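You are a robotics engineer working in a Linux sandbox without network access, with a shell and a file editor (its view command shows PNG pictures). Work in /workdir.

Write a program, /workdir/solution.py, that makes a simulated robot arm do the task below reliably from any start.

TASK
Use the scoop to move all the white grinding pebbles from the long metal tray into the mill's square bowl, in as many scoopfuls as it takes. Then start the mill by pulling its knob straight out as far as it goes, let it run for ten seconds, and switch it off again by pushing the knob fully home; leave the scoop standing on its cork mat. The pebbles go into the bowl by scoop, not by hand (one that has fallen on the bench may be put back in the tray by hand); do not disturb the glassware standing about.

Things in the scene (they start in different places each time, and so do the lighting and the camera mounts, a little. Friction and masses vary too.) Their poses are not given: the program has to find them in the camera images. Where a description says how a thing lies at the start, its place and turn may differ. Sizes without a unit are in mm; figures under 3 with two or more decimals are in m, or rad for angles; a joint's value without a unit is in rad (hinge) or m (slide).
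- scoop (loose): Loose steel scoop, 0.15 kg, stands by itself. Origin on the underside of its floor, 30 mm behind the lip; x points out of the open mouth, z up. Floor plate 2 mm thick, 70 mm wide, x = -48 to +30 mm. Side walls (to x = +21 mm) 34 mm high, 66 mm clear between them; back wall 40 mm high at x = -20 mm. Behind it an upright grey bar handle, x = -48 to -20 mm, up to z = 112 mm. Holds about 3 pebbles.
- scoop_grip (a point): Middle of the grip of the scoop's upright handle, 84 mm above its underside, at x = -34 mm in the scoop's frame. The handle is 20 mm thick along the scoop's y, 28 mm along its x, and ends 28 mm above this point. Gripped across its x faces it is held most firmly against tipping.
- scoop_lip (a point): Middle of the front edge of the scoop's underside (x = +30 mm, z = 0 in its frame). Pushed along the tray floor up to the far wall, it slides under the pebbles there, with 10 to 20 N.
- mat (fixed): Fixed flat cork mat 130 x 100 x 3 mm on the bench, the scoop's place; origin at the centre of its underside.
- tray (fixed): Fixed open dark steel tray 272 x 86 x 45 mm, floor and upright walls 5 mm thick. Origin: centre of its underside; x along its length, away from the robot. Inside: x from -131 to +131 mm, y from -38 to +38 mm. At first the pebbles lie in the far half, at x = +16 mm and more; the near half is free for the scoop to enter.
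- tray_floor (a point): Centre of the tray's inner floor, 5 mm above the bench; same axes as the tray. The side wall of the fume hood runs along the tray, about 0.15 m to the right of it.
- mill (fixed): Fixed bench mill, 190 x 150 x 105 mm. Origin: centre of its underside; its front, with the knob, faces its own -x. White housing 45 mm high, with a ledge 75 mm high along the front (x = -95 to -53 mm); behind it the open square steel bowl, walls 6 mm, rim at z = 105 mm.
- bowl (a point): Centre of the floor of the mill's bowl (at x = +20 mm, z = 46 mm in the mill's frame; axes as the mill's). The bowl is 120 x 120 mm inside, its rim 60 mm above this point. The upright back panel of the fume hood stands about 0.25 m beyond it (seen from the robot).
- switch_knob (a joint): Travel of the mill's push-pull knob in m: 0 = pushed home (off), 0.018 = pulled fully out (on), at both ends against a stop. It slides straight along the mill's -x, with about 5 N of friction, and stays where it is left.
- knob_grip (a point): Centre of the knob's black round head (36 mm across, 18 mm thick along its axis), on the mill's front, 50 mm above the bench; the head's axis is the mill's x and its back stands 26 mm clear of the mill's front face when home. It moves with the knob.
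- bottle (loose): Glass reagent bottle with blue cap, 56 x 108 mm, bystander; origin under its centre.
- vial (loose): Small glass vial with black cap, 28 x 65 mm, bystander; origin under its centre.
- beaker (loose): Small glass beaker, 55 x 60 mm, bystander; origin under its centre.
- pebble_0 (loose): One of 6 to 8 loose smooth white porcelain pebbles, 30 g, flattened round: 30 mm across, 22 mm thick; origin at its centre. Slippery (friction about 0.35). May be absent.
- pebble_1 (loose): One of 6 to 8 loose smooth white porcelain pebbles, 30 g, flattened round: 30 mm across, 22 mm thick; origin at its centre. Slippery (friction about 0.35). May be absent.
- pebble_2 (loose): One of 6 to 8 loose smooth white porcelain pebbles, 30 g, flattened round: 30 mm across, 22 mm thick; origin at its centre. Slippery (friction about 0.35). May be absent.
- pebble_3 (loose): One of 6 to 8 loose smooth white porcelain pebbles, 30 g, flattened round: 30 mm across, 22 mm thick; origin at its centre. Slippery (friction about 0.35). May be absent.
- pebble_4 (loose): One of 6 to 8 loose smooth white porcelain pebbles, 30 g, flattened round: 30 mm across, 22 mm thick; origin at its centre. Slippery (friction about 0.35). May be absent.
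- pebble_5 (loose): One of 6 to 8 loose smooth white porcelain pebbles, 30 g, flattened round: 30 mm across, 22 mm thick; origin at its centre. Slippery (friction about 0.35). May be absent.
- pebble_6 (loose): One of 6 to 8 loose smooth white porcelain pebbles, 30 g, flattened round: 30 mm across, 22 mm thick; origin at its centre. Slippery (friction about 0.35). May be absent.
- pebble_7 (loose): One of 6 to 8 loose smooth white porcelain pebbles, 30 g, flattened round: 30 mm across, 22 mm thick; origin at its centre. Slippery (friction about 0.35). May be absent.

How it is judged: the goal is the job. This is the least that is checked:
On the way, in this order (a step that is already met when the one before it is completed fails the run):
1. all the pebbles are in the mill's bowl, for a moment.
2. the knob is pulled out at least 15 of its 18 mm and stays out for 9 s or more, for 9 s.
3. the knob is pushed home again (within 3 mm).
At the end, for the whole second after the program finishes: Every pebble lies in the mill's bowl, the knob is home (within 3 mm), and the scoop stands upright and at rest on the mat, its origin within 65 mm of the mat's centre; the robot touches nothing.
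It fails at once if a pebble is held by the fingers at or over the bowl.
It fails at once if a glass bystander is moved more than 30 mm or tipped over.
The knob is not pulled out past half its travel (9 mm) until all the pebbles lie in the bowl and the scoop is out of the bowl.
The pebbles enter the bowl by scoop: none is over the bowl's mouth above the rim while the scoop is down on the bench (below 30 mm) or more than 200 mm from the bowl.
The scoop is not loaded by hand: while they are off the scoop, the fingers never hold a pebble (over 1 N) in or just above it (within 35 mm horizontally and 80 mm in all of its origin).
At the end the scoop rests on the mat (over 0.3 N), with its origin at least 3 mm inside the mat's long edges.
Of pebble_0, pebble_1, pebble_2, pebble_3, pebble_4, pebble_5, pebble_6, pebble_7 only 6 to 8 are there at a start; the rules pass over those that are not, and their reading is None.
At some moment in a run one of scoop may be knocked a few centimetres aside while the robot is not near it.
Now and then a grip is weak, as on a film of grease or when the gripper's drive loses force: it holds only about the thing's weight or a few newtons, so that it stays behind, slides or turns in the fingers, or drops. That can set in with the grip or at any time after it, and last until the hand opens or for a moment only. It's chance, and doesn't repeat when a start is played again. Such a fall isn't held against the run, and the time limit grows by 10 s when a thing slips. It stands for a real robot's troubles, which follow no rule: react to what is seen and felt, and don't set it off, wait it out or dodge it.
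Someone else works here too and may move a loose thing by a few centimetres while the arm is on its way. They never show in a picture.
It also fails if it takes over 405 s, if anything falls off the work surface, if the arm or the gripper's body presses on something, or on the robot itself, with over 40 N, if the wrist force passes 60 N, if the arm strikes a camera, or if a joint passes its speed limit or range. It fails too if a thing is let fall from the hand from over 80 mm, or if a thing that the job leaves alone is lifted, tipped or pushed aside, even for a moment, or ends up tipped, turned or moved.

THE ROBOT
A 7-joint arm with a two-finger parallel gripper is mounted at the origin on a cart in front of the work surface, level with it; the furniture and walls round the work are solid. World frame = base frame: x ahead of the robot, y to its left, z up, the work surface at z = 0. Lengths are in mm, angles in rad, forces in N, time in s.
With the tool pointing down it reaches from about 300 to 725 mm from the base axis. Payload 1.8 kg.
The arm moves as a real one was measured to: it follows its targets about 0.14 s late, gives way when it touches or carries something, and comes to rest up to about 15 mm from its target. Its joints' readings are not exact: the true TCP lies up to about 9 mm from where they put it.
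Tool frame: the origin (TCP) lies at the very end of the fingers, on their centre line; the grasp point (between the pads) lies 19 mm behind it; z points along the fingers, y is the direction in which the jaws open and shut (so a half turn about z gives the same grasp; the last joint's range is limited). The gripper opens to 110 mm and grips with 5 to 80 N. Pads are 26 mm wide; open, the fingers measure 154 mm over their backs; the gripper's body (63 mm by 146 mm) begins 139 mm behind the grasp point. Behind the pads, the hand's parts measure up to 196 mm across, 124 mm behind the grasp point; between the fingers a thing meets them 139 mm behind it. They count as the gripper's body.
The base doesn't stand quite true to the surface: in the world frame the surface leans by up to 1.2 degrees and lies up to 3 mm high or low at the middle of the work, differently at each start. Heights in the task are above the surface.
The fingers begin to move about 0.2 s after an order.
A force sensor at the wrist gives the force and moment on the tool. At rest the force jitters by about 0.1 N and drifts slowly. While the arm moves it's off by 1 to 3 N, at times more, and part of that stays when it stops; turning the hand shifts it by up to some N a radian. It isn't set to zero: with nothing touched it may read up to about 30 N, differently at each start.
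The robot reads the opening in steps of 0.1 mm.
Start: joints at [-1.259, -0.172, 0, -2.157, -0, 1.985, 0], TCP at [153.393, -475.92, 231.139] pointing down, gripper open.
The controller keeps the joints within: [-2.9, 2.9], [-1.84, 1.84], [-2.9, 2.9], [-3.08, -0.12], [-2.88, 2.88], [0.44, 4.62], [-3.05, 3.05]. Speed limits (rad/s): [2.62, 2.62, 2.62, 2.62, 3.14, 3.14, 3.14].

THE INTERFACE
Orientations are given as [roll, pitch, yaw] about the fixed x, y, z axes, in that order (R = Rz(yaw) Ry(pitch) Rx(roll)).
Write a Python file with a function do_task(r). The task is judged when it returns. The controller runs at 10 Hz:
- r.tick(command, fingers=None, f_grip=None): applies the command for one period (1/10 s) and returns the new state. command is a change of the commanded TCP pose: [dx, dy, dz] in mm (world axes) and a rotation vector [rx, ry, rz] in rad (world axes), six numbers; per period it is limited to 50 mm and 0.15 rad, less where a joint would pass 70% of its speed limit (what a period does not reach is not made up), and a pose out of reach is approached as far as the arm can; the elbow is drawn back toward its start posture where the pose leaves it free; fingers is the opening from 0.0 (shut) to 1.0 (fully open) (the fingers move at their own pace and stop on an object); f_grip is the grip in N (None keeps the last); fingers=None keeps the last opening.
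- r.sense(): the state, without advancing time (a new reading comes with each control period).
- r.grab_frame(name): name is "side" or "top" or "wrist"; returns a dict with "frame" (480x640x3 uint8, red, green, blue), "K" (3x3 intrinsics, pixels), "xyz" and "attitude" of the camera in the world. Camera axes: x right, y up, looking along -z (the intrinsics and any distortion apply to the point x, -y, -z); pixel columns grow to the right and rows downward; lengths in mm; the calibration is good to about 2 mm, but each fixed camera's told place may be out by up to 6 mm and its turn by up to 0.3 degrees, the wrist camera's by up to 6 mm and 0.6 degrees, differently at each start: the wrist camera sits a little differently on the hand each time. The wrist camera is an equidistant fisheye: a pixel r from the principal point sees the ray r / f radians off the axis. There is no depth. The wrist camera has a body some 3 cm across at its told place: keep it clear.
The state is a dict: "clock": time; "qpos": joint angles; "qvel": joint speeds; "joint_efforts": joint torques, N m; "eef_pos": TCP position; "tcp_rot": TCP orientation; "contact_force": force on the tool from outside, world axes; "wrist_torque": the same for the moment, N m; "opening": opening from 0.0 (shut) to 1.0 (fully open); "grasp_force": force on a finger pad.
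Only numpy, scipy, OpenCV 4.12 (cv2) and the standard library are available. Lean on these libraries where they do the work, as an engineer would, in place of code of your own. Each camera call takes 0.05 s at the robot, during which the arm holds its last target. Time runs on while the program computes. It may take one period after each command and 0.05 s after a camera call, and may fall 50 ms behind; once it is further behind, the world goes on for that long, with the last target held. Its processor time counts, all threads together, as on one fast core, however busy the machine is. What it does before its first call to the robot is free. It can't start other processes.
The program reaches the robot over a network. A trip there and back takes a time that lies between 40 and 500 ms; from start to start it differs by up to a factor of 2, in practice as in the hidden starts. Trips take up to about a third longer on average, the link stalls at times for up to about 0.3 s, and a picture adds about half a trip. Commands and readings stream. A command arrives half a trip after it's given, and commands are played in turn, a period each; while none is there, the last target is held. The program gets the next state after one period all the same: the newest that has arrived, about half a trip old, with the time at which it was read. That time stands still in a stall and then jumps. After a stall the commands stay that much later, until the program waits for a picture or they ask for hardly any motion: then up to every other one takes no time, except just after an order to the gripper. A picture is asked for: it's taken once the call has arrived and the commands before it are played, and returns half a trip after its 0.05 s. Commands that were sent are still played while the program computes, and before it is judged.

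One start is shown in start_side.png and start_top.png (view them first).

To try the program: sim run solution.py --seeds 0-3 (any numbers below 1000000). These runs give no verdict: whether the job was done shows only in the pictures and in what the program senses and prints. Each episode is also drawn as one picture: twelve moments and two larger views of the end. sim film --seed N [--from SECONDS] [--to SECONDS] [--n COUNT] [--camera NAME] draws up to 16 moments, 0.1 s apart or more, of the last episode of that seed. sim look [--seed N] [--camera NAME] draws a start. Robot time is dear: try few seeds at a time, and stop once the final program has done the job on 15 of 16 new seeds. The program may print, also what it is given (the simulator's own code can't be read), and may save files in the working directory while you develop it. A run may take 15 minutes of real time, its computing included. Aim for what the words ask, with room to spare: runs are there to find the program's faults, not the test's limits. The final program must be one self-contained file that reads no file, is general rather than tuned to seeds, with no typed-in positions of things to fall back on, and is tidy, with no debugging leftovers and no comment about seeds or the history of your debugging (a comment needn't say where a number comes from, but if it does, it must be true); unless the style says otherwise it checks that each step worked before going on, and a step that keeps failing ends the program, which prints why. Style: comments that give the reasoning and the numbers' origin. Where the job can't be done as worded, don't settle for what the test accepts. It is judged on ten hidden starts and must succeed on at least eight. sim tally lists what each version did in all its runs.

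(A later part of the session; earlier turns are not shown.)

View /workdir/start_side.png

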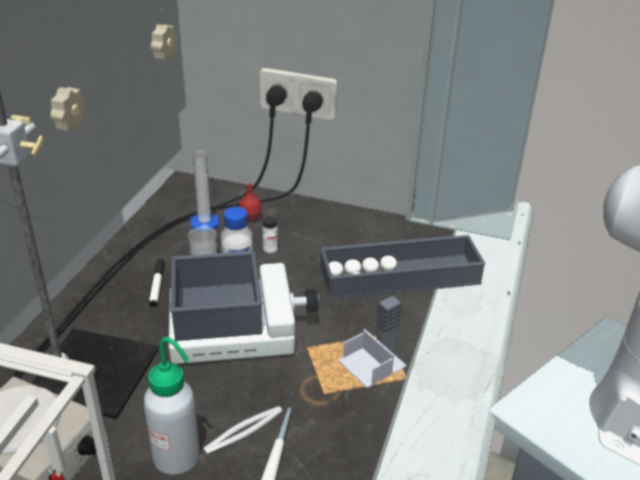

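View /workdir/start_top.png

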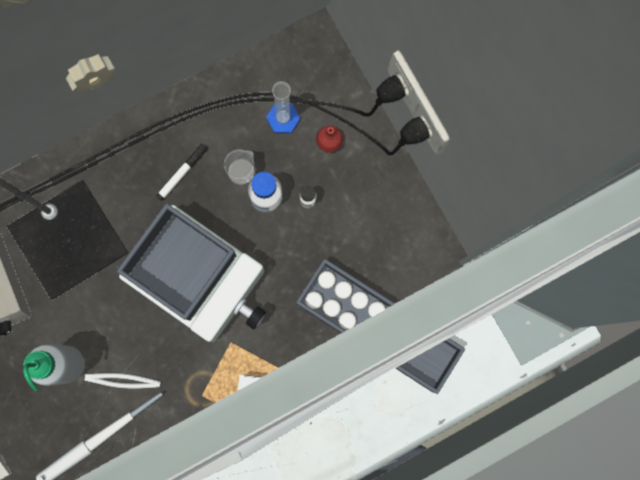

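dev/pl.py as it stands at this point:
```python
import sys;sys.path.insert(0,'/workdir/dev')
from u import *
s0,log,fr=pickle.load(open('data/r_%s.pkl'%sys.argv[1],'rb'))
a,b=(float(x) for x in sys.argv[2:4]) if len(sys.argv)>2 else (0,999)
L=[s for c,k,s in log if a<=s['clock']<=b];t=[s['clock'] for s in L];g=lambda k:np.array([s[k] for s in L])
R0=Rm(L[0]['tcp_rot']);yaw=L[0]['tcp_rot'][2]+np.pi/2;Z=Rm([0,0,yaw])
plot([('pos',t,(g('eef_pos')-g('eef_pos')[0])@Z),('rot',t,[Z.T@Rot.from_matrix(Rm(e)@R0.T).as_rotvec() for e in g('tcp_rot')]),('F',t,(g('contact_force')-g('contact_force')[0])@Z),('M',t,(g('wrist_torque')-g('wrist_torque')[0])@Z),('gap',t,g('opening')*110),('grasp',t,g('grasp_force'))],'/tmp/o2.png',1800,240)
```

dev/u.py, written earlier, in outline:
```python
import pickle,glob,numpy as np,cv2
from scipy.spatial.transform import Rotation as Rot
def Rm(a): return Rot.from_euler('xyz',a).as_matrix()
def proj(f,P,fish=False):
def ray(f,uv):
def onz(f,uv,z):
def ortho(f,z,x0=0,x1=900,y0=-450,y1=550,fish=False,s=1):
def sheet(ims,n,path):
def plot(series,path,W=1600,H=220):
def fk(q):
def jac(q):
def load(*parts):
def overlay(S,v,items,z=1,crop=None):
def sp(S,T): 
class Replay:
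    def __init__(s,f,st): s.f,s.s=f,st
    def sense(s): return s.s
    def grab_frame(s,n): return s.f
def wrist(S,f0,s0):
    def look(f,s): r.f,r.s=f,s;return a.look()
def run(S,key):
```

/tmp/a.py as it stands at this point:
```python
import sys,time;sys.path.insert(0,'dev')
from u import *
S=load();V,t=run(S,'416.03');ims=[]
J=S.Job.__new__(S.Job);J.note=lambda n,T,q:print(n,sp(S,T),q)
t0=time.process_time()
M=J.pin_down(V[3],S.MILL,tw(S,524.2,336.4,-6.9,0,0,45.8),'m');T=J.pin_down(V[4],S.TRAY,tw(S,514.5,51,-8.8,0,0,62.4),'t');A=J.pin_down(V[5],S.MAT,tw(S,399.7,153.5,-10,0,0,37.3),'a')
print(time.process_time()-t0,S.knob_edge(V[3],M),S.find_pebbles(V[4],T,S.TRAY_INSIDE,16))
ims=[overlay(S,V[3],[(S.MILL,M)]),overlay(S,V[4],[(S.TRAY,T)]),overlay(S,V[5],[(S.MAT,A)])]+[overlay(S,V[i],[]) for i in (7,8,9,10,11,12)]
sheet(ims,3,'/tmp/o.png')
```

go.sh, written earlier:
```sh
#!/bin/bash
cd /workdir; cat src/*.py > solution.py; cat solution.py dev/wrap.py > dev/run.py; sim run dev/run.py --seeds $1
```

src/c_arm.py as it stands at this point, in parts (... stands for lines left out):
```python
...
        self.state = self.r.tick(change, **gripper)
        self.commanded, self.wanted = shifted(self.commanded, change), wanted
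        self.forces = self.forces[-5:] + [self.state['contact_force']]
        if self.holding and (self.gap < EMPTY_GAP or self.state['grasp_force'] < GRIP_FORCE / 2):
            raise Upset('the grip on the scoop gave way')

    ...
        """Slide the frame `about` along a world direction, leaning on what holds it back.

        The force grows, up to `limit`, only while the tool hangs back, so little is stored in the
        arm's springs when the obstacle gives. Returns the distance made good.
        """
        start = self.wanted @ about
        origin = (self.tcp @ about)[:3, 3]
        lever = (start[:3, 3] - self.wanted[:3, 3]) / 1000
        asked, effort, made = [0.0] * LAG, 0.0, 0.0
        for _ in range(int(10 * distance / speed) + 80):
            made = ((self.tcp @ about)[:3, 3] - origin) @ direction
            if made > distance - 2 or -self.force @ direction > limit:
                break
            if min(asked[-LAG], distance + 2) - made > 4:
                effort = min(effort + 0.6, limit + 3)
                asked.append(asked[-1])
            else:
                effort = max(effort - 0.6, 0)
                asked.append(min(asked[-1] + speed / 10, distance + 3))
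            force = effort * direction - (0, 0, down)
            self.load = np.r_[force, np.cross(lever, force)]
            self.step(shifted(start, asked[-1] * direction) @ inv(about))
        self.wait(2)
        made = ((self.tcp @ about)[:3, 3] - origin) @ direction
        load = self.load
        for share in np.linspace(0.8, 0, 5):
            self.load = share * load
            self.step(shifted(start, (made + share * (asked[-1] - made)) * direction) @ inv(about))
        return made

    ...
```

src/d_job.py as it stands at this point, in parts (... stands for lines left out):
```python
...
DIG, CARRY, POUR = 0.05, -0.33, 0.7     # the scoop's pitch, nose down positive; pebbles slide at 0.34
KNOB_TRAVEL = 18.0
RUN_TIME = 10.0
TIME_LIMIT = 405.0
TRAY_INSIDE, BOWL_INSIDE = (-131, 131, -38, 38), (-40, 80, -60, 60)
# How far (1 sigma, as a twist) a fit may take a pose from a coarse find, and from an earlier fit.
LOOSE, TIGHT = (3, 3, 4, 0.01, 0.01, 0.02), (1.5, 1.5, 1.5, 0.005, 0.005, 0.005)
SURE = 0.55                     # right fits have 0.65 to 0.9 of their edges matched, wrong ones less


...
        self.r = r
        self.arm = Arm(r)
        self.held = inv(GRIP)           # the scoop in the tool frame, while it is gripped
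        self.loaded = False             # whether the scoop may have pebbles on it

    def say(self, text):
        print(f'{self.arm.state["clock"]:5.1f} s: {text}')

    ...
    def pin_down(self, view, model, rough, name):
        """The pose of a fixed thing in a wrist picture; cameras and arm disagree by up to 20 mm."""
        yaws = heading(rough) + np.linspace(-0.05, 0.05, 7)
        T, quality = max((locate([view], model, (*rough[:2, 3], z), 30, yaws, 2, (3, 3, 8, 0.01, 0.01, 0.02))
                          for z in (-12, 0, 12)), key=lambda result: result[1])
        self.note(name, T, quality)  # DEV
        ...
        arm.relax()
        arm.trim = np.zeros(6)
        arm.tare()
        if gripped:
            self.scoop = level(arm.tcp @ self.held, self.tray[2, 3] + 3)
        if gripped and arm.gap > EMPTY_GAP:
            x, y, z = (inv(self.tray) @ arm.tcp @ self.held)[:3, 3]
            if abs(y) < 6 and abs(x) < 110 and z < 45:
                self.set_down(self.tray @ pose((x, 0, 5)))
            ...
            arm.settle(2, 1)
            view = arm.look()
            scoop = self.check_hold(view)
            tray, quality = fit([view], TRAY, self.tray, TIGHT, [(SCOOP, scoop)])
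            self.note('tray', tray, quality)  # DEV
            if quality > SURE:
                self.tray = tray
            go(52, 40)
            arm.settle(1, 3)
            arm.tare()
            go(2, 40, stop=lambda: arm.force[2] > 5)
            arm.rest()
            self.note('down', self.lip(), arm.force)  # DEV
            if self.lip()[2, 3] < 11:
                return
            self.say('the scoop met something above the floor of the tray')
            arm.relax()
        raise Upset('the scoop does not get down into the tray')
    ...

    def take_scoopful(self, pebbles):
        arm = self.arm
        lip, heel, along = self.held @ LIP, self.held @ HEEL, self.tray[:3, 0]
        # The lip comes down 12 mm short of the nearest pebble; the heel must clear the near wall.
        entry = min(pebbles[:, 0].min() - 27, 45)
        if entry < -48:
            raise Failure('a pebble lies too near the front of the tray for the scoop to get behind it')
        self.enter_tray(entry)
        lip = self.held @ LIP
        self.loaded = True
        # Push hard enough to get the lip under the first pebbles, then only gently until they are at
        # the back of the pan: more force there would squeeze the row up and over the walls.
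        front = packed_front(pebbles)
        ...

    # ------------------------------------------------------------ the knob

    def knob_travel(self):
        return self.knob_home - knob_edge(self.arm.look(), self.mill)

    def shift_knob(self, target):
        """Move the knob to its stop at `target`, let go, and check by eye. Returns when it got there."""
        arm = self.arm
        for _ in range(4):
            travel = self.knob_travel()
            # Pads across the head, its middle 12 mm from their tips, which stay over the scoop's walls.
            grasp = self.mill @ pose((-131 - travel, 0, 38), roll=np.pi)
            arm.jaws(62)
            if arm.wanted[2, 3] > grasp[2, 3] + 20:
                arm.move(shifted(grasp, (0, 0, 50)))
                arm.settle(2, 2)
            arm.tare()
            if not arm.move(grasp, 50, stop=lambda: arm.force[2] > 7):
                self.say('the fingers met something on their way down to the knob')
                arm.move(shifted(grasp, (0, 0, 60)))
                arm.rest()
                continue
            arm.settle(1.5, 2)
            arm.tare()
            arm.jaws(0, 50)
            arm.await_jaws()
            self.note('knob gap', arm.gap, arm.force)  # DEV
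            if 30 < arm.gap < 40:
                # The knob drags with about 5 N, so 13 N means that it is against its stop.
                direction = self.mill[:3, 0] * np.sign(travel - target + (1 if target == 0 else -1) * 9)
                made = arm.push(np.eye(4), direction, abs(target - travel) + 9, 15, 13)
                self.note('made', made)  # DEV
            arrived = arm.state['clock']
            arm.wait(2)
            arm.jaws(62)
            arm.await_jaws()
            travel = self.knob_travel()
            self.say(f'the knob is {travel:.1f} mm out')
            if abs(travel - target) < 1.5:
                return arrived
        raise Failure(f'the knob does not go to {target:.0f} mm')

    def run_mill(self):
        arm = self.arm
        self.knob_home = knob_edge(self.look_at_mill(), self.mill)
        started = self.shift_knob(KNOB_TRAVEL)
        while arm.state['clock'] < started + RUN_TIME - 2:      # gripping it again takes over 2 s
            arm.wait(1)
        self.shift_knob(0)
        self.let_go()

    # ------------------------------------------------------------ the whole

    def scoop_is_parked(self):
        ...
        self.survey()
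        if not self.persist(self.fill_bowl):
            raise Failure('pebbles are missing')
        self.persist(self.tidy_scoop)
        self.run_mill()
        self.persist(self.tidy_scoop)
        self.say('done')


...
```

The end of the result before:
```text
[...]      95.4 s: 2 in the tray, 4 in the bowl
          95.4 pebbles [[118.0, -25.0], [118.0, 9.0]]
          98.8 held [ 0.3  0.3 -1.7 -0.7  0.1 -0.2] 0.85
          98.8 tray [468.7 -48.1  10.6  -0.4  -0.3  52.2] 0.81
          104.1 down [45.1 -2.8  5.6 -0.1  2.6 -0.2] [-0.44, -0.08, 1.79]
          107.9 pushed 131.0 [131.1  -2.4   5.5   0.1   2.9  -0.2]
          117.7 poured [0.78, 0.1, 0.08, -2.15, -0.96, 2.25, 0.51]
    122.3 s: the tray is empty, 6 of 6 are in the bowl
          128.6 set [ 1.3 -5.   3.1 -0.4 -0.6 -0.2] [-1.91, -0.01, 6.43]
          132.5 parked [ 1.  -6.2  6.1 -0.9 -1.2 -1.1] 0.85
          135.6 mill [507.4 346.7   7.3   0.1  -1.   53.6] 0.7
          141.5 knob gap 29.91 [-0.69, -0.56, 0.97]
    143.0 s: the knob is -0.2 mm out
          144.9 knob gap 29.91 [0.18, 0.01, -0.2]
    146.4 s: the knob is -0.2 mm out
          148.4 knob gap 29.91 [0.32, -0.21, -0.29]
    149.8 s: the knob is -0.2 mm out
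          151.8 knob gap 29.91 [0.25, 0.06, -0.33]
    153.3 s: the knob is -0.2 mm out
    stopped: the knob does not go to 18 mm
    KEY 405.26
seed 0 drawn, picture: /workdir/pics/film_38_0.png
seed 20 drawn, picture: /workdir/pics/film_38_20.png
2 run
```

View /workdir/pics/film_38_0.png

```bash
cd /workdir; python3 dev/pl.py 405.26 19 29; python3 - <<'E'
import sys;sys.path.insert(0,'dev')
from u import *
S=load();V,t=run(S,'405.26');V0,t0=run(S,'416.03')
p=lambda V,t,x:V[int(np.argmin(abs(np.array(t)-x)))]
sheet([overlay(S,p(V,t,x),[]) for x in (44.5,143,122.3)]+[overlay(S,p(V0,t0,x),[]) for x in (128.9,144.7,149.6)],3,'/tmp/o.png')
E
```

View /tmp/o.png

View /tmp/o2.png

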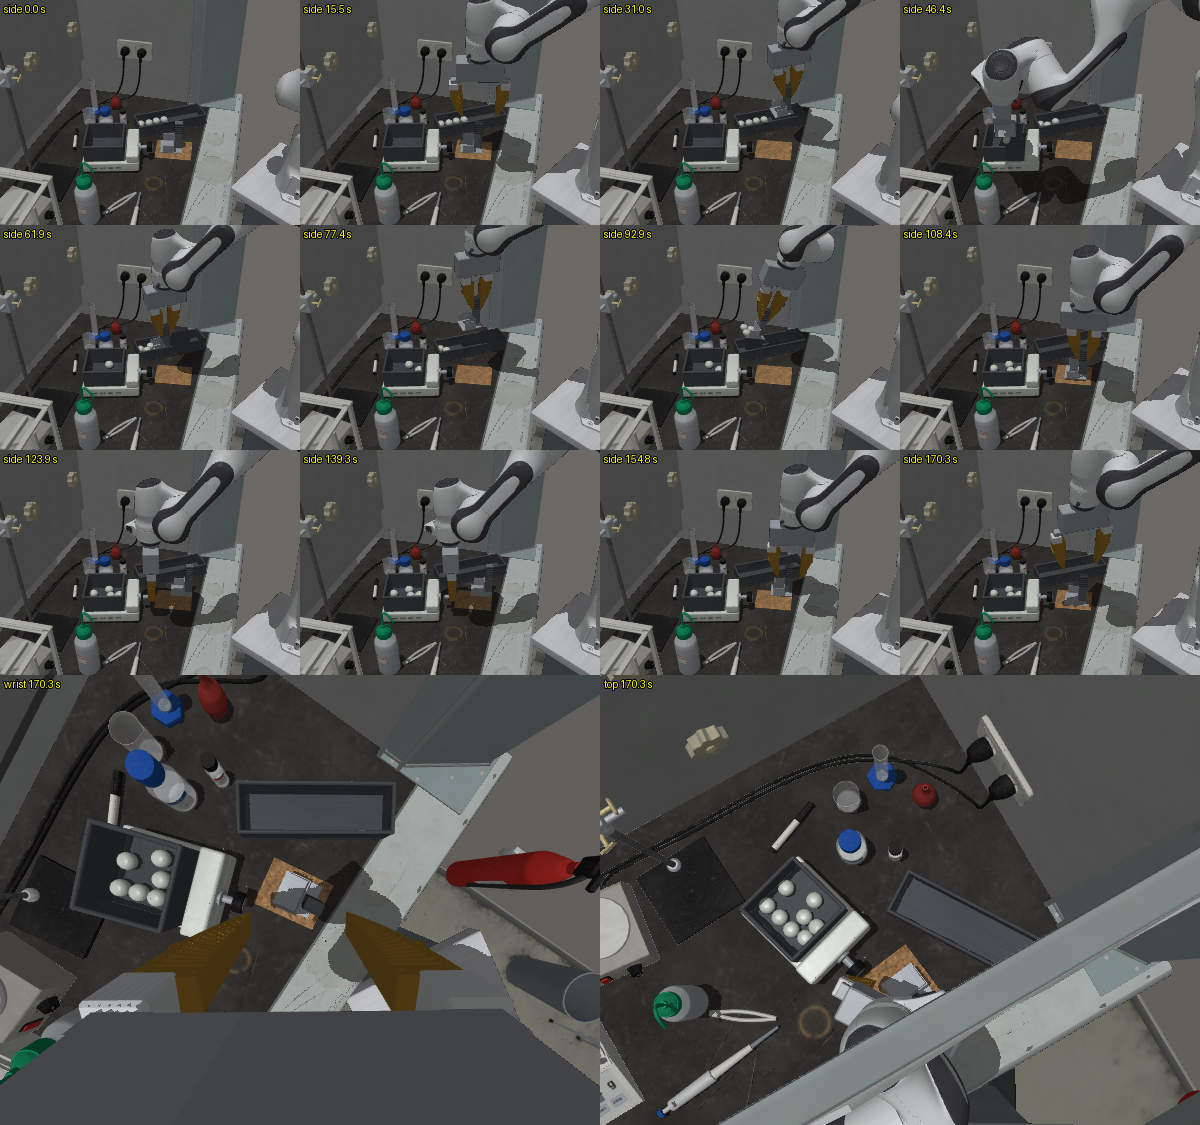

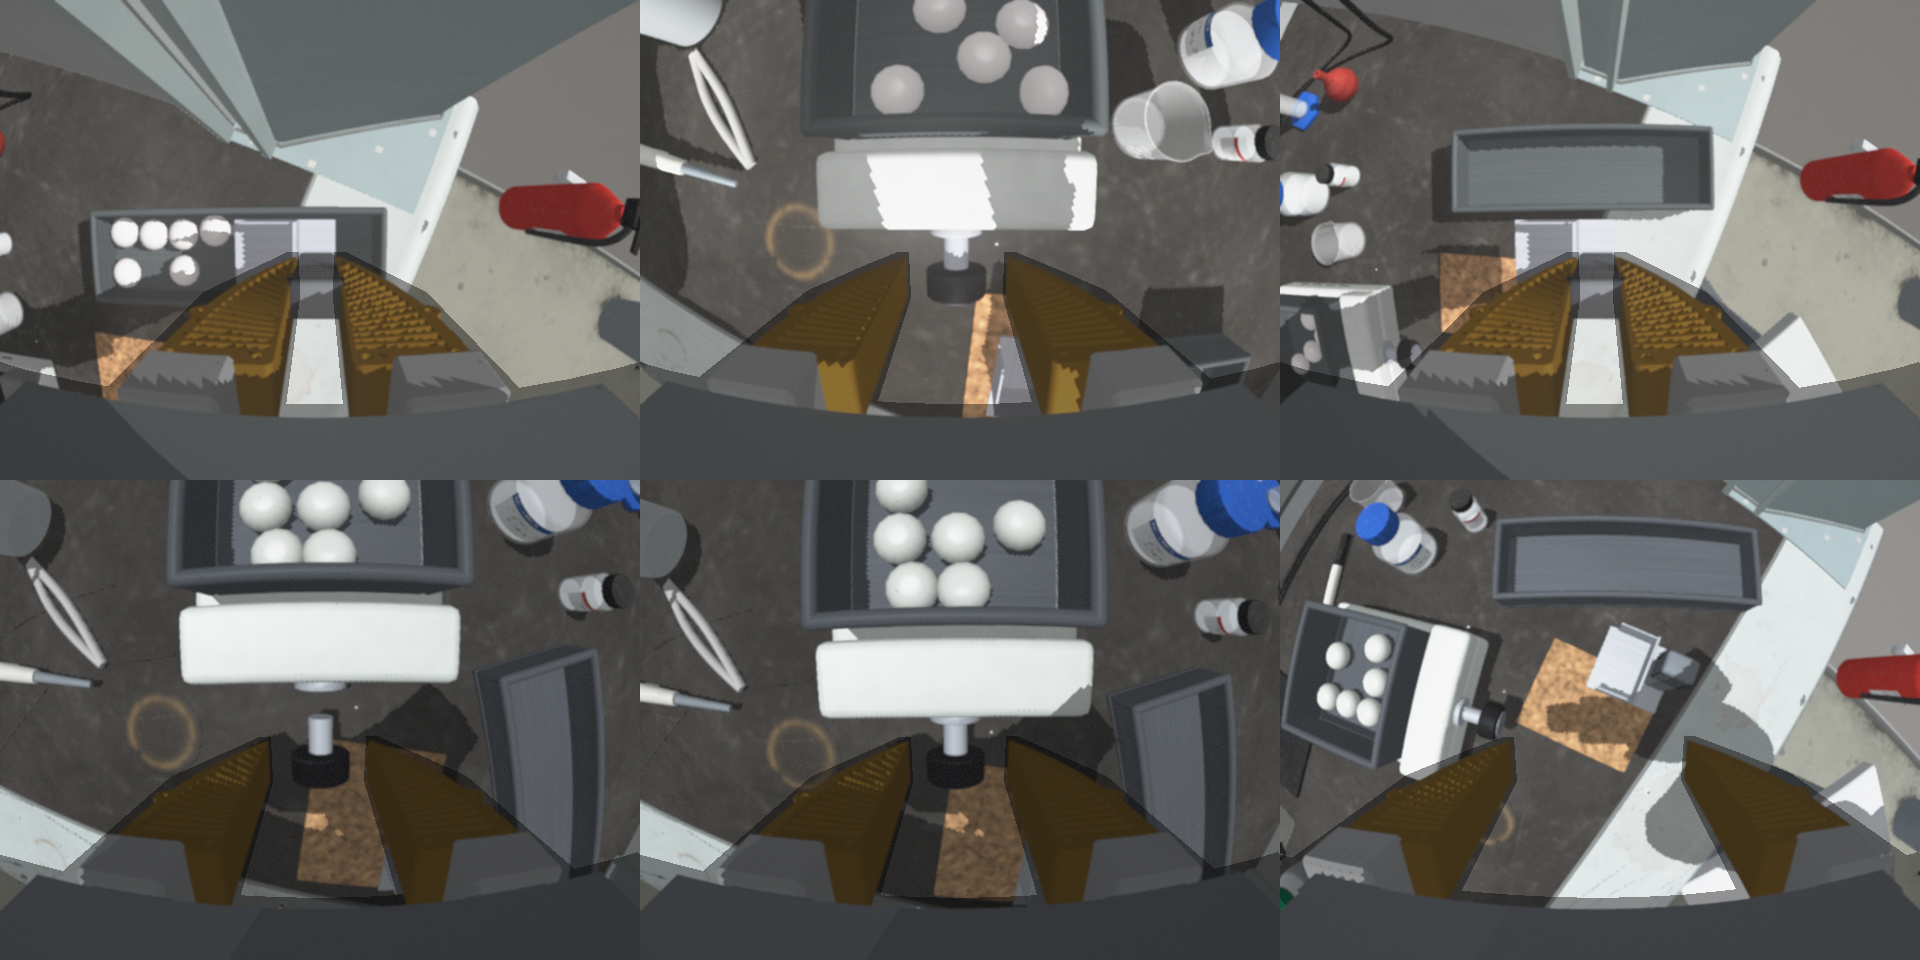

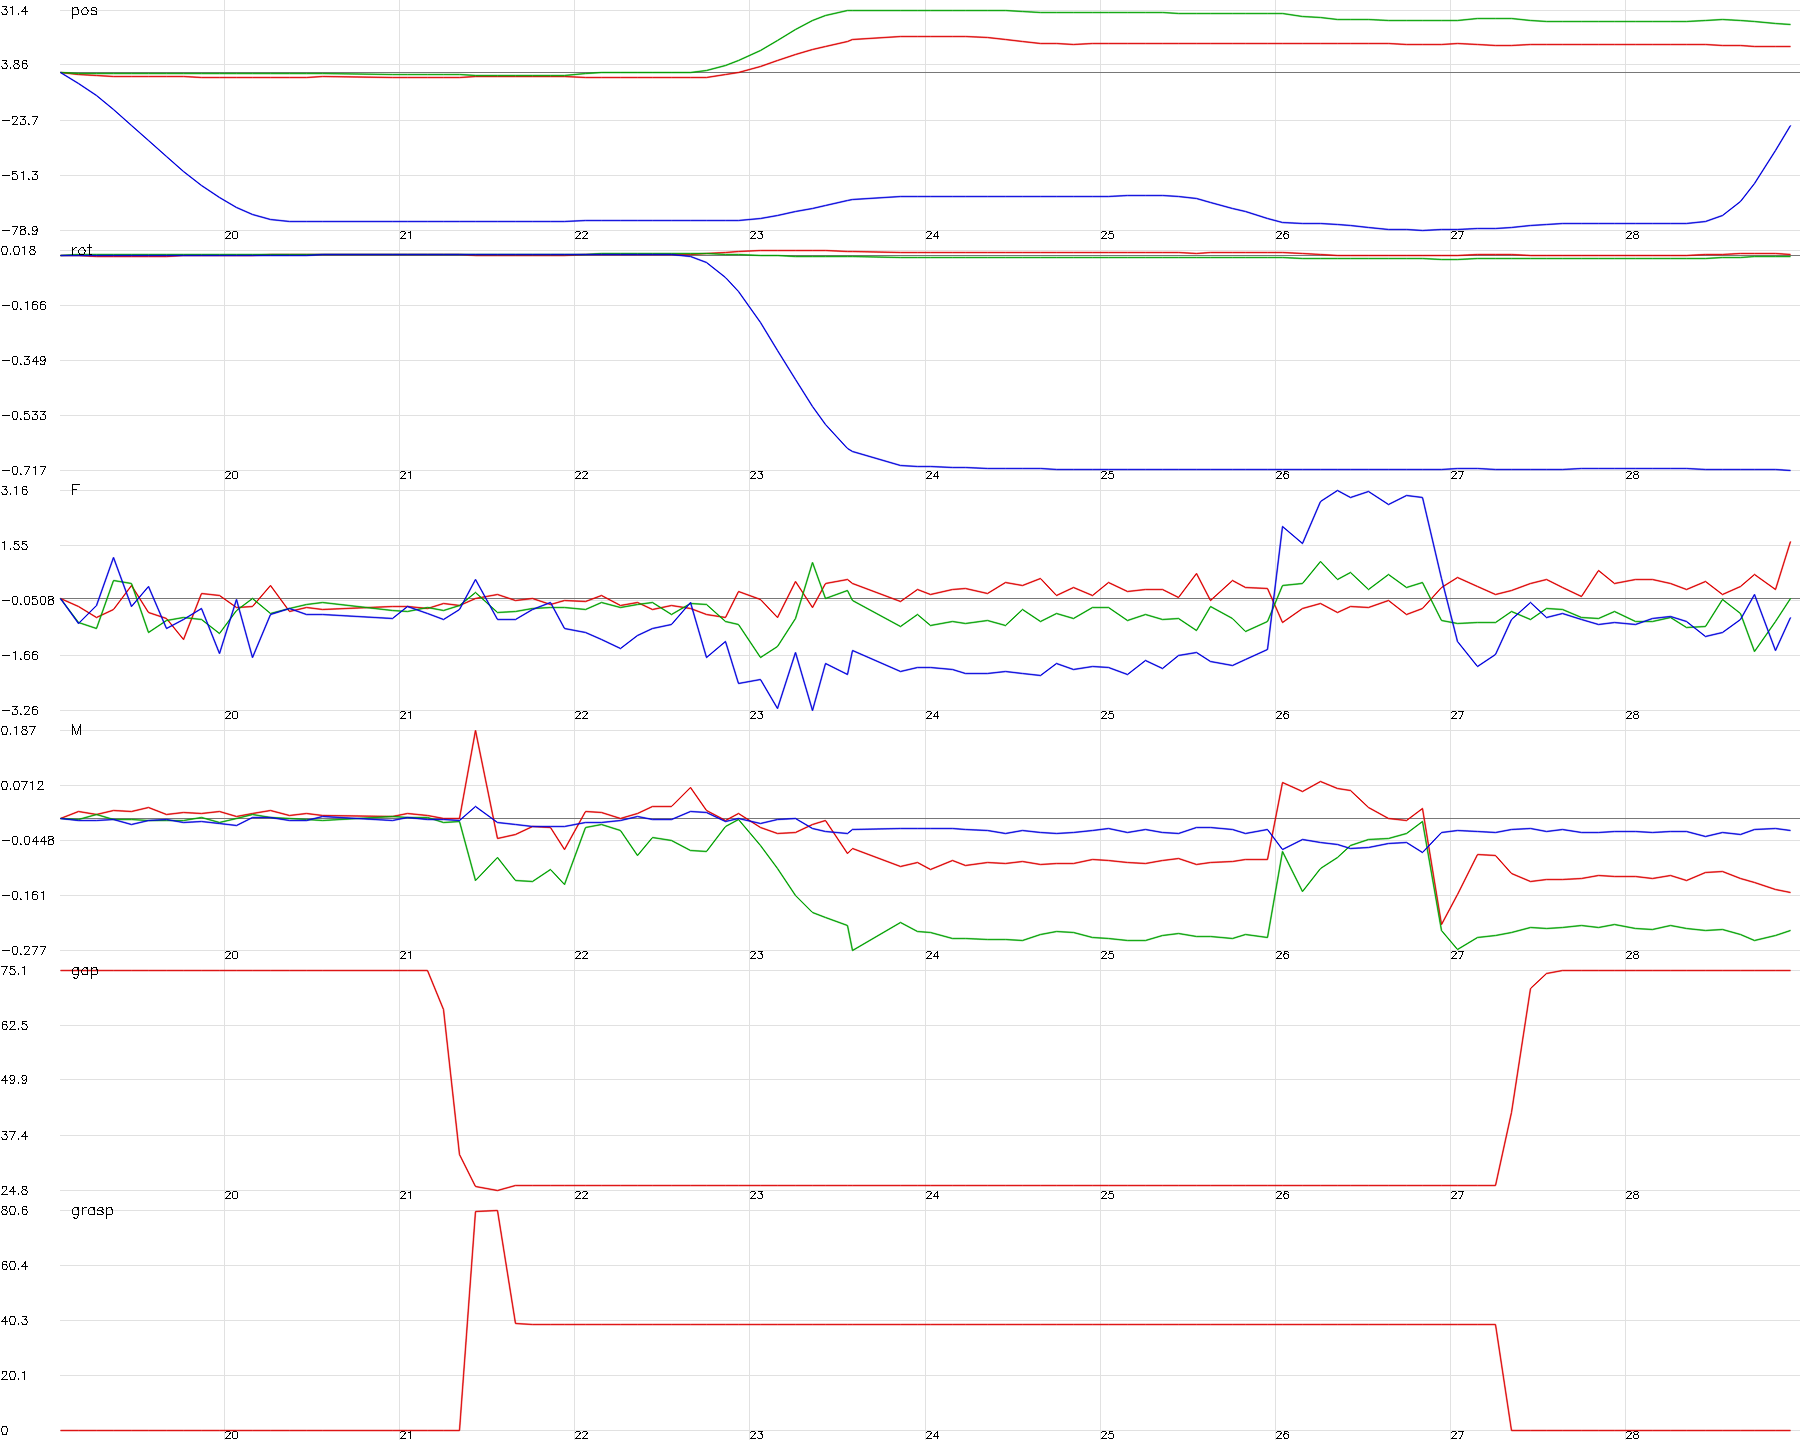

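```bash
cd /workdir; python3 - <<'E'
s=open('src/c_arm.py').read()
s=s.replace("self.state['grasp_force'] < GRIP_FORCE / 2","self.state['grasp_force'] < 0.75 * GRIP_FORCE")
s=s.replace("arm's springs when the obstacle gives. Returns the distance made good.","arm's springs when the obstacle gives. Returns the time at which it last made headway.")
s=s.replace('''        asked, effort, made = [0.0] * LAG, 0.0, 0.0
''','''        asked, effort, mark, arrived = [0.0] * LAG, 0.0, 0.0, self.state['clock']
''')
s=s.replace('''            if made > distance - 2 or''','''            if made > mark + 2:
                mark, arrived = made, self.state['clock']
            if made > distance - 2 or''')
s=s.replace("* direction) @ inv(about))\n        return made","* direction) @ inv(about))\n        return arrived")
s=s.replace("effort + 0.6","effort + 0.7").replace("effort - 0.6","effort - 0.7")
open('src/c_arm.py','w').write(s)

s=open('src/d_job.py').read()
s=s.replace("TIME_LIMIT = 405.0\n","")
s=s.replace('''            go(52, 40)
            arm.settle(1, 3)
            arm.tare()
            go(2, 40, stop=lambda: arm.force[2] > 5)
            arm.rest()
            self.note('down', self.lip(), arm.force)  # DEV
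            if self.lip()[2, 3] < 11:
                return
''','''            go(54, 40)
            arm.settle(1, 3)
            arm.tare()
            # Pictures give heights to about 4 mm, and the lip must scrape the floor: find it by touch.
            if go(12, 40, stop=lambda: arm.force[2] > 4):
                go(-8, 14, stop=lambda: arm.force[2] > 2)
            arm.rest()
            self.note('down', self.lip(), arm.force)  # DEV
            if self.lip()[2, 3] < 14:
                self.tray = self.tray @ pose((0, 0, self.lip()[2, 3] - 5))
                go(4, 40)
                return
''')
s=s.replace("tray, quality = fit([view], TRAY, self.tray, TIGHT, [(SCOOP, scoop)])","tray, quality = fit([view], TRAY, self.tray, (1.5, 1.5, 2, 0.005, 0.005, 0.005), [(SCOOP, scoop)])")
s=s.replace('''# How far (1 sigma, as a twist) a fit may take a pose from a coarse find, and from an earlier fit.
LOOSE, TIGHT = (3, 3, 4, 0.01, 0.01, 0.02), (1.5, 1.5, 1.5, 0.005, 0.005, 0.005)
''','''LOOSE = (3, 3, 8, 0.01, 0.01, 0.02)     # how far (1 sigma, as a twist) a fit may go from a coarse find
''').replace("yaws, 2, (3, 3, 8, 0.01, 0.01, 0.02))","yaws, 2, LOOSE)")
a=s.index("    def knob_travel");b=s.index("    # ------------------------------------------------------------ the whole")
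s=s[:a]+'''    def knob_travel(self):
        return self.knob_home - knob_edge(self.arm.look(), self.mill)

    def shift_knob(self, target, not_before=0.0):
        """Move the knob to its stop at `target`, let go, and check by eye. Returns when it got there."""
        arm = self.arm
        direction = self.mill[:3, 0] * (-1 if target else 1)
        travel = self.knob_travel()
        for _ in range(4):
            # Pads across the head, its middle 12 mm from their tips, which stay over the scoop's walls.
            grasp = self.mill @ pose((-131 - travel, 0, 38), roll=np.pi)
            arm.jaws(62)
            if arm.wanted[2, 3] > grasp[2, 3] + 20:
                arm.move(shifted(grasp, (0, 0, 85)))
                arm.settle(2, 2)
            arm.tare()
            if not arm.move(grasp, 50, stop=lambda: arm.force[2] > 6):
                raise Upset('the fingers met something on their way down to the knob')
            arm.settle(1.5, 2)
            while arm.state['clock'] < not_before - 1:      # closing the jaws takes the last second
                arm.wait(1)
            arm.tare()
            arm.jaws(0, 45)
            arm.await_jaws()
            self.note('knob gap', arm.gap, arm.force)  # DEV
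            if not 22 < arm.gap < 40:       # the pads give a few mm on the 36 mm head
                raise Upset(f'the jaws closed to {arm.gap:.0f} mm, not on the knob')
            # The knob drags with about 5 N, so 13 N means that it is against its stop.
            arrived = arm.push(np.eye(4), direction, abs(target - travel) + 9, 18, 13)
            self.note('arrived', arrived)  # DEV
            arm.wait(2)
            arm.jaws(62)
            arm.await_jaws()
            travel = self.knob_travel()
            self.say(f'the knob is {travel:.1f} mm out')
            if abs(travel - target) < 1.5:
                return arrived
        raise Failure(f'the knob does not go to {target:.0f} mm')

    def run_mill(self):
        self.tidy_scoop()
        view = self.look_at_mill()
        if self.started is None:
            if abs(knob_edge(view, self.mill) - self.knob_home) < 2:
                self.knob_home = knob_edge(view, self.mill)     # against the same fit as later readings
            self.started = self.shift_knob(KNOB_TRAVEL)
        self.shift_knob(0, not_before=self.started + RUN_TIME)
        self.let_go()

'''+s[b:]
s=s.replace("        self.persist(self.tidy_scoop)\n        self.run_mill()\n","        self.persist(self.run_mill)\n")
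s=s.replace("# whether the scoop may have pebbles on it\n","# whether the scoop may have pebbles on it\n        self.started = None             # when the knob reached its outer stop\n")
s=s.replace('''        if gripped:
            self.scoop = level(arm.tcp @ self.held, self.tray[2, 3] + 3)
        if gripped and arm.gap > EMPTY_GAP:
''','''        lifted = gripped and norm(difference(arm.tcp @ self.held, self.scoop)[:3]) > 8
        if lifted:
            self.scoop = level(arm.tcp @ self.held, self.tray[2, 3] + 3)
        if lifted and arm.gap > EMPTY_GAP:
''')
s=s.replace('''        self.loaded = True
''','''        self.loaded = True
''').replace("        lip, heel, along = self.held @ LIP, self.held @ HEEL, self.tray[:3, 0]\n","").replace("        lip = self.held @ LIP\n        self.loaded","        lip, along = self.held @ LIP, self.tray[:3, 0]\n        self.loaded")
open('src/d_job.py','w').write(s)
E
dev/go.sh 20-25 > /tmp/run1.txt; cut -c1-190 /tmp/run1.txt | grep -v -e ' scoop \[' -e poured -e ' tray \[' -e fixed
```

```text
seed 20: ran (157.19 s, 1.36 s of it while the program computed)
  peaks (forces smoothed over 0.04 s; joint_speed as a share of its limit): {'wrist_N': 15.37, 'joint_speed': 0.4}
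  printed:
          8.1 mill [508.1 346.8   7.2   0.   -1.3  53.6] 0.73
          8.1 knob -121.0
     11.2 s: 6 pebbles in the tray
          13.2 mat [420.7 131.8   5.9  -0.1  -0.   48.2] 0.88
          23.0 held [-0.  -0.4  0.4 -0.2  0.4 -0.3] 0.75
     26.6 s: 6 in the tray, 0 in the bowl
          26.6 pebbles [[17.0, -24.0], [50.0, -22.0], [50.0, 16.0], [81.0, -21.0], [114.0, 19.0], [116.0, -24.0]]
          30.1 held [ 0.2 -0.6 -1.2 -0.9  0.4 -0.3] 0.84
          35.7 down [-3.7 -2.3  4.2 -0.4  2.1  0.2] [-0.99, -0.08, 5.22]
          40.0 pushed 41.23 [46.3  0.3  5.1  0.1  2.5  0. ]
          42.2 pushed 62.23 [63.6 -0.4  5.  -0.   2.3  0.1]
     56.8 s: 5 in the tray, 1 in the bowl
          56.8 pebbles [[50.0, -6.0], [64.0, 27.0], [86.0, -23.0], [115.0, 22.0], [120.0, -24.0]]
          60.1 held [ 0.3 -0.6 -1.6 -0.8  0.3 -0.4] 0.86
          66.0 down [22.9 -2.8  5.9 -0.3  2.7  0.2] [-1.84, 0.06, 5.78]
          69.1 pushed 76.3 [76.1  0.3  4.8  0.2  2.9  0.2]
          71.2 pushed 97.3 [100.9   0.4   5.   -0.    2.8   0.3]
     85.6 s: 2 in the tray, 4 in the bowl
          85.6 pebbles [[118.0, -24.0], [118.0, 15.0]]
          89.0 held [ 0.4 -0.5 -1.8 -0.4  0.2 -0.3] 0.85
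          94.0 down [46.5 -3.1  6.4 -0.5  2.7  0. ] [-1.21, 0.13, 4.5]
          98.0 pushed 131.0 [130.4  -1.3   4.8  -0.    3.   -0.1]
    112.3 s: the tray is empty, 6 of 6 are in the bowl
          118.9 set [ 3.1 -4.9  3.  -0.6 -0.6  0. ] [-1.79, -0.3, 6.13]
          122.5 parked [ 3.  -5.9  5.4 -0.8 -0.  -0.5] 0.83
          125.6 mill [507.6 347.    7.4   0.4  -1.1  53.4] 0.72
          131.4 knob gap 32.56 [-0.15, -0.26, 0.08]
          136.4 arrived 133.81
    137.9 s: the knob is 18.2 mm out
          143.7 knob gap 32.56 [1.71, -0.68, -0.56]
          148.8 arrived 146.31
    150.3 s: the knob is 0.0 mm out
          155.6 parked [ 2.9 -6.   4.9 -0.8  0.  -0.4] 0.82
    155.6 s: done
    KEY 405.26
seed 21: ran (96.32 s, 1.14 s of it while the program computed)
  peaks (forces smoothed over 0.04 s; joint_speed as a share of its limit): {'wrist_N': 5.76, 'joint_speed': 0.36}
  printed:
          8.6 mill [534.5 350.3   8.4   0.    0.3  47.2] 0.78
          8.6 knob -122.0
     12.0 s: 8 pebbles in the tray
          14.2 mat [437.3 122.9  10.5  -0.    0.   50.9] 0.95
          25.6 held [-0.2 -1.   0.8 -0.3  0.1  0.2] 0.9
     28.9 s: 8 in the tray, 0 in the bowl
          28.9 pebbles [[17.0, -23.0], [18.0, 19.0], [51.0, -22.0], [51.0, 16.0], [83.0, -22.0], [83.0, 16.0], [116.0, -23.0], [117.0, 17.0]]
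          32.6 held [-0.1 -1.6  1.2 -1.6  0.1 -0.3] 0.9
          39.0 down [-2.5 -1.8  5.  -0.3  1.9 -0.1] [-0.56, -0.15, 5.7]
          43.4 pushed 41.03 [44.7  2.1  4.7  0.2  2.5  0. ]
          45.6 pushed 62.03 [48.4  3.7  4.4  0.3  2.9  0.2]
     60.2 s: 7 in the tray, 1 in the bowl
          60.2 pebbles [[-17.0, -5.0], [60.0, -24.0], [64.0, 6.0], [90.0, -22.0], [95.0, 9.0], [120.0, -21.0], [120.0, 25.0]]
          64.3 held [ 0.2 -1.8  0.8 -1.7  0.1 -0.6] 0.88
          70.8 down [-35.1  -1.6   5.7  -0.4   1.8   0.3] [-1.39, 0.02, 6.93]
          77.2 pushed 47.86 [51.6  0.6  5.6  0.1  2.2  0.1]
          79.8 pushed 68.86 [68.6 -0.6  3.9  0.   2.3  0.1]
     94.5 s: 10 in the tray, 4 in the bowl
          94.5 pebbles [[-112.0, -13.0], [-83.0, -14.0], [-62.0, -14.0], [-34.0, -14.0], [-17.0, 30.0], [-4.0, -14.0], [89.0, -21.0], [92.0, 11.0], [120.0, 25.0], [121.0, -19.0]]
    stopped: a pebble lies too near the front of the tray for the scoop to get behind it
    KEY 439.79
seed 22: ran (163.63 s, 1.38 s of it while the program computed)
  peaks (forces smoothed over 0.04 s; joint_speed as a share of its limit): {'wrist_N': 16.03, 'joint_speed': 0.39}
  printed:
          8.7 mill [513.3 340.3   5.4  -0.3  -0.   55.4] 0.83
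          8.7 knob -122.25
     12.2 s: 7 pebbles in the tray
          14.6 mat [391.2 150.9   5.7   0.    0.   38.5] 0.96
          25.1 held [ 0.  -0.8  0.6 -0.1 -0.1  0.2] 0.93
     28.0 s: 7 in the tray, 0 in the bowl
          28.0 pebbles [[17.0, 17.0], [18.0, -24.0], [51.0, -22.0], [52.0, 20.0], [83.0, -20.0], [117.0, -24.0], [117.0, 22.0]]
          32.3 held [ 0.1 -1.   0.4 -0.2  0.   0. ] 0.85
          39.0 down [-5.  -0.8  4.  -0.6  2.4  0.3] [-0.88, -0.44, 4.8]
          42.9 pushed 41.4 [47.2  0.1  6.4 -0.2  2.5  0.1]
          45.3 pushed 62.4 [65.   0.   5.  -0.5  2.3  0.3]
     59.9 s: 5 in the tray, 2 in the bowl
          59.9 pebbles [[69.0, -6.0], [86.0, 26.0], [103.0, -2.0], [120.0, -24.0], [121.0, 25.0]]
          62.8 held [ 0.  -0.7 -0.2  0.4  0.   0. ] 0.9
          67.7 down [44.2 -3.2  4.4 -0.5  2.5  0. ] [-1.26, -0.07, 5.95]
          70.5 pushed 80.87 [85.4  0.1  5.1  0.   2.7 -0. ]
          72.3 pushed 101.87 [98.8  1.8  6.3 -0.   2.8  0.3]
     86.7 s: 2 in the tray, 5 in the bowl
          86.7 pebbles [[119.0, -24.0], [119.0, 21.0]]
          90.6 held [ 0.  -0.8  0.2  0.   0.  -0. ] 0.81
          96.2 down [45.8 -3.4  4.2 -0.4  2.6 -0.1] [-2.63, 0.13, 7.87]
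          100.9 pushed 131.0 [131.1  -0.    4.8  -0.    3.2   0. ]
    115.5 s: the tray is empty, 7 of 7 are in the bowl
          122.2 set [ 0.5 -1.9  0.7 -0.2 -0.3  0.1] [-2.1, -0.27, 6.96]
          126.4 parked [ 0.3 -2.   5.3  0.1 -0.3 -0.1] 0.86
          130.4 mill [513.3 340.6   5.3  -0.3  -0.2  55.3] 0.84
          137.1 knob gap 32.56 [-0.75, -0.27, 1.34]
          142.2 arrived 139.64
    143.9 s: the knob is 18.5 mm out
          149.5 knob gap 32.56 [1.44, -0.88, -0.42]
          154.6 arrived 152.02
    156.2 s: the knob is 0.5 mm out
          162.1 parked [ 0.2 -2.1  5.4  0.2 -0.3 -0.1] 0.85
    162.1 s: done
    KEY 429.40
seed 23: ran (83.24 s, 1.02 s of it while the program computed)
  peaks (forces smoothed over 0.04 s; joint_speed as a share of its limit): {'wrist_N': 5.58, 'joint_speed': 0.37}
  printed:
          8.1 mill [529.1 351.2   9.5  -1.1  -0.4  47.6] 0.72
          8.1 knob -122.0
     11.1 s: 7 pebbles in the tray
          13.2 mat [403.4 189.8   7.9  -0.   -0.   43.5] 0.9
          21.4 held [-0.2  1.  -0.5 -1.4 -0.3  0.3] 0.8
     24.4 s: 7 in the tray, 0 in the bowl
          24.4 pebbles [[19.0, -18.0], [52.0, 19.0], [53.0, -23.0], [85.0, -17.0], [85.0, 18.0], [117.0, -23.0], [117.0, 19.0]]
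          27.8 held [-0.2  0.8 -1.2 -1.8 -0.5  0.6] 0.81
          33.8 down [-1.2 -0.7  3.9 -0.2  2.1  0.2] [-0.39, -0.16, 4.13]
          37.4 pushed 42.63 [39.1 -1.5  5.   0.   2.8  0. ]
          39.7 pushed 63.63 [61.  -1.   5.   0.1  2.9 -0. ]
     53.7 s: 6 in the tray, 1 in the bowl
          53.7 pebbles [[70.0, -24.0], [70.0, 22.0], [95.0, -11.0], [95.0, 19.0], [121.0, -21.0], [121.0, 21.0]]
          57.1 held [ 0.1  0.9 -1.4 -1.7 -0.6  0.6] 0.79
          62.8 down [48.4 -4.2  5.4 -0.6  2.1  0.1] [-0.35, -0.88, 4.99]
          65.7 pushed 71.22 [75.8  0.9  4.7  0.3  2.2 -0.1]
          67.7 pushed 92.22 [93.1  1.   4.8  0.2  2.7  0.1]
     81.6 s: 5 in the tray, 4 in the bowl
          81.6 pebbles [[-103.0, -27.0], [-99.0, 10.0], [85.0, -4.0], [118.0, -25.0], [118.0, 21.0]]
    stopped: a pebble lies too near the front of the tray for the scoop to get behind it
    KEY 388.93
seed 24: ran (155.67 s, 1.63 s of it while the program computed)
  peaks (forces smoothed over 0.04 s; joint_speed as a share of its limit): {'wrist_N': 15.98, 'joint_speed': 0.39}; upsets: ['scoop knocked at 96.4 s']
  printed:
          7.9 mill [510.1 344.8  10.4   0.4  -0.7  53.2] 0.8
          7.9 knob -121.75
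     11.1 s: 6 pebbles in the tray
          13.1 mat [400.4 166.1  19.    0.    0.  -44.4] 0.64
          23.1 held [-0.2 -1.5 -0.3  0.1  0.3 -0.5] 0.9
     26.0 s: 6 in the tray, 0 in the bowl
          26.0 pebbles [[16.0, -23.0], [17.0, 19.0], [51.0, -21.0], [52.0, 20.0], [116.0, -22.0], [117.0, 18.0]]
          29.7 held [-0.1 -1.8 -0.3 -0.5  0.3 -0.6] 0.87
          35.8 down [-6.9 -1.6  4.8 -0.3  2.4  0.1] [-0.47, -0.45, 4.03]
          40.6 pushed 71.08 [75.4 -1.7  6.7 -0.2  2.4  0. ]
          42.7 pushed 92.08 [93.1 -1.6  7.  -0.2  2.7 -0.1]
     57.2 s: 2 in the tray, 4 in the bowl
          57.2 pebbles [[119.0, -24.0], [119.0, 13.0]]
          60.7 held [ 0.  -1.9 -0.7 -1.   0.2 -0.6] 0.85
          65.8 down [45.4 -2.2  7.5 -0.3  2.6  0.1] [-3.23, 0.26, 8.38]
          69.9 pushed 131.0 [130.3  -1.5   6.7  -0.    3.   -0. ]
     84.4 s: the tray is empty, 6 of 6 are in the bowl
          91.9 set [ 2.1  1.1 -8.3  0.3 -0.1 -0. ] [-0.21, -0.07, 0.08]
          97.3 parked [-62.1 -29.   -8.1   0.3  -0.7  -0.6] 0.81
     97.3 s: the scoop is out of its place
          109.0 held [-0.6 -0.6  3.8 -0.4  0.5 -0.3] 0.84
          115.6 set [  4.3  -1.9 -11.7  -0.2  -0.3  -0.2] [-0.41, 0.01, -0.08]
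          120.8 parked [ 6.5 -6.9 -7.8  1.6  0.7 -0.6] 0.9
          124.4 mill [510.5 345.3  10.3   0.3  -1.1  53.2] 0.81
          130.0 knob gap 32.56 [-0.44, -0.18, 0.38]
          135.2 arrived 132.44
    136.7 s: the knob is 18.5 mm out
          142.3 knob gap 32.56 [0.16, -1.58, 1.93]
          147.3 arrived 144.87
    148.8 s: the knob is 0.2 mm out
          154.1 parked [ 6.7 -7.  -7.9  1.5  0.6 -0.5] 0.89
    154.1 s: done
    KEY 396.70
seed 25: ran (128.39 s, 1.38 s of it while the program computed)
  peaks (forces smoothed over 0.04 s; joint_speed as a share of its limit): {'wrist_N': 16.04, 'joint_speed': 0.36}
  printed:
          8.0 mill [503.1 335.4   9.5   0.4   0.6  51.2] 0.85
          8.0 knob -122.0
     11.0 s: 6 pebbles in the tray
          13.1 mat [425.5 147.1   9.3  -0.    0.   61.7] 0.94
          23.3 held [-0.   0.3 -0.6  1.1 -0.1  0.4] 0.92
     26.2 s: 6 in the tray, 0 in the bowl
          26.2 pebbles [[18.0, -18.0], [19.0, 14.0], [51.0, -17.0], [84.0, -17.0], [84.0, 17.0], [114.0, -17.0]]
          29.8 held [-0.1  0.2 -0.6  0.5 -0.1  0.3] 0.93
          35.8 down [-8.2 -3.2  4.3 -0.4  2.8 -0.1] [-2.31, 0.4, 7.14]
          38.9 pushed 41.02 [45.2 -0.4  5.1  0.1  2.7 -0. ]
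          40.7 pushed 62.02 [66.5 -0.7  5.1  0.   2.8  0.1]
     54.9 s: 4 in the tray, 2 in the bowl
          54.9 pebbles [[77.0, 18.0], [91.0, -17.0], [108.0, 16.0], [119.0, -17.0]]
          58.4 held [-0.1  0.2 -0.9  1.2 -0.2  0.3] 0.92
          64.0 down [46.3 -3.2  5.  -0.5  2.6 -0.1] [-2.73, 0.26, 7.65]
          67.5 pushed 101.0 [104.1  -0.5   5.5  -0.    2.5  -0.1]
          69.4 pushed 122.0 [122.5  -0.9   5.6  -0.1   2.9  -0.1]
     83.6 s: the tray is empty, 6 of 6 are in the bowl
          89.7 set [-1.4 -1.3  1.5 -0.3 -0.  -0. ] [-2.82, -0.23, 8.4]
          93.9 parked [-7.   4.2  4.2  0.2  0.8  0. ] 0.91
          96.9 mill [503.3 335.8   9.2   0.3   0.5  51.2] 0.79
          102.8 knob gap 32.56 [-0.07, -0.23, -0.1]
          107.8 arrived 105.28
    109.2 s: the knob is 18.2 mm out
          115.1 knob gap 32.56 [1.53, -0.79, -0.52]
          120.2 arrived 117.63
    121.7 s: the knob is 0.2 mm out
          126.9 parked [-7.1  4.1  4.4  0.2  0.8  0. ] 0.91
    126.9 s: done
    KEY 418.82
seed 20 drawn, picture: /workdir/pics/film_44_20.png
seed 21 drawn, picture: /workdir/pics/film_44_21.png
seed 22 drawn, picture: /workdir/pics/film_44_22.png
seed 23 drawn, picture: /workdir/pics/film_44_23.png
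seed 24 drawn, picture: /workdir/pics/film_44_24.png
seed 25 drawn, picture: /workdir/pics/film_44_25.png
6 run
```

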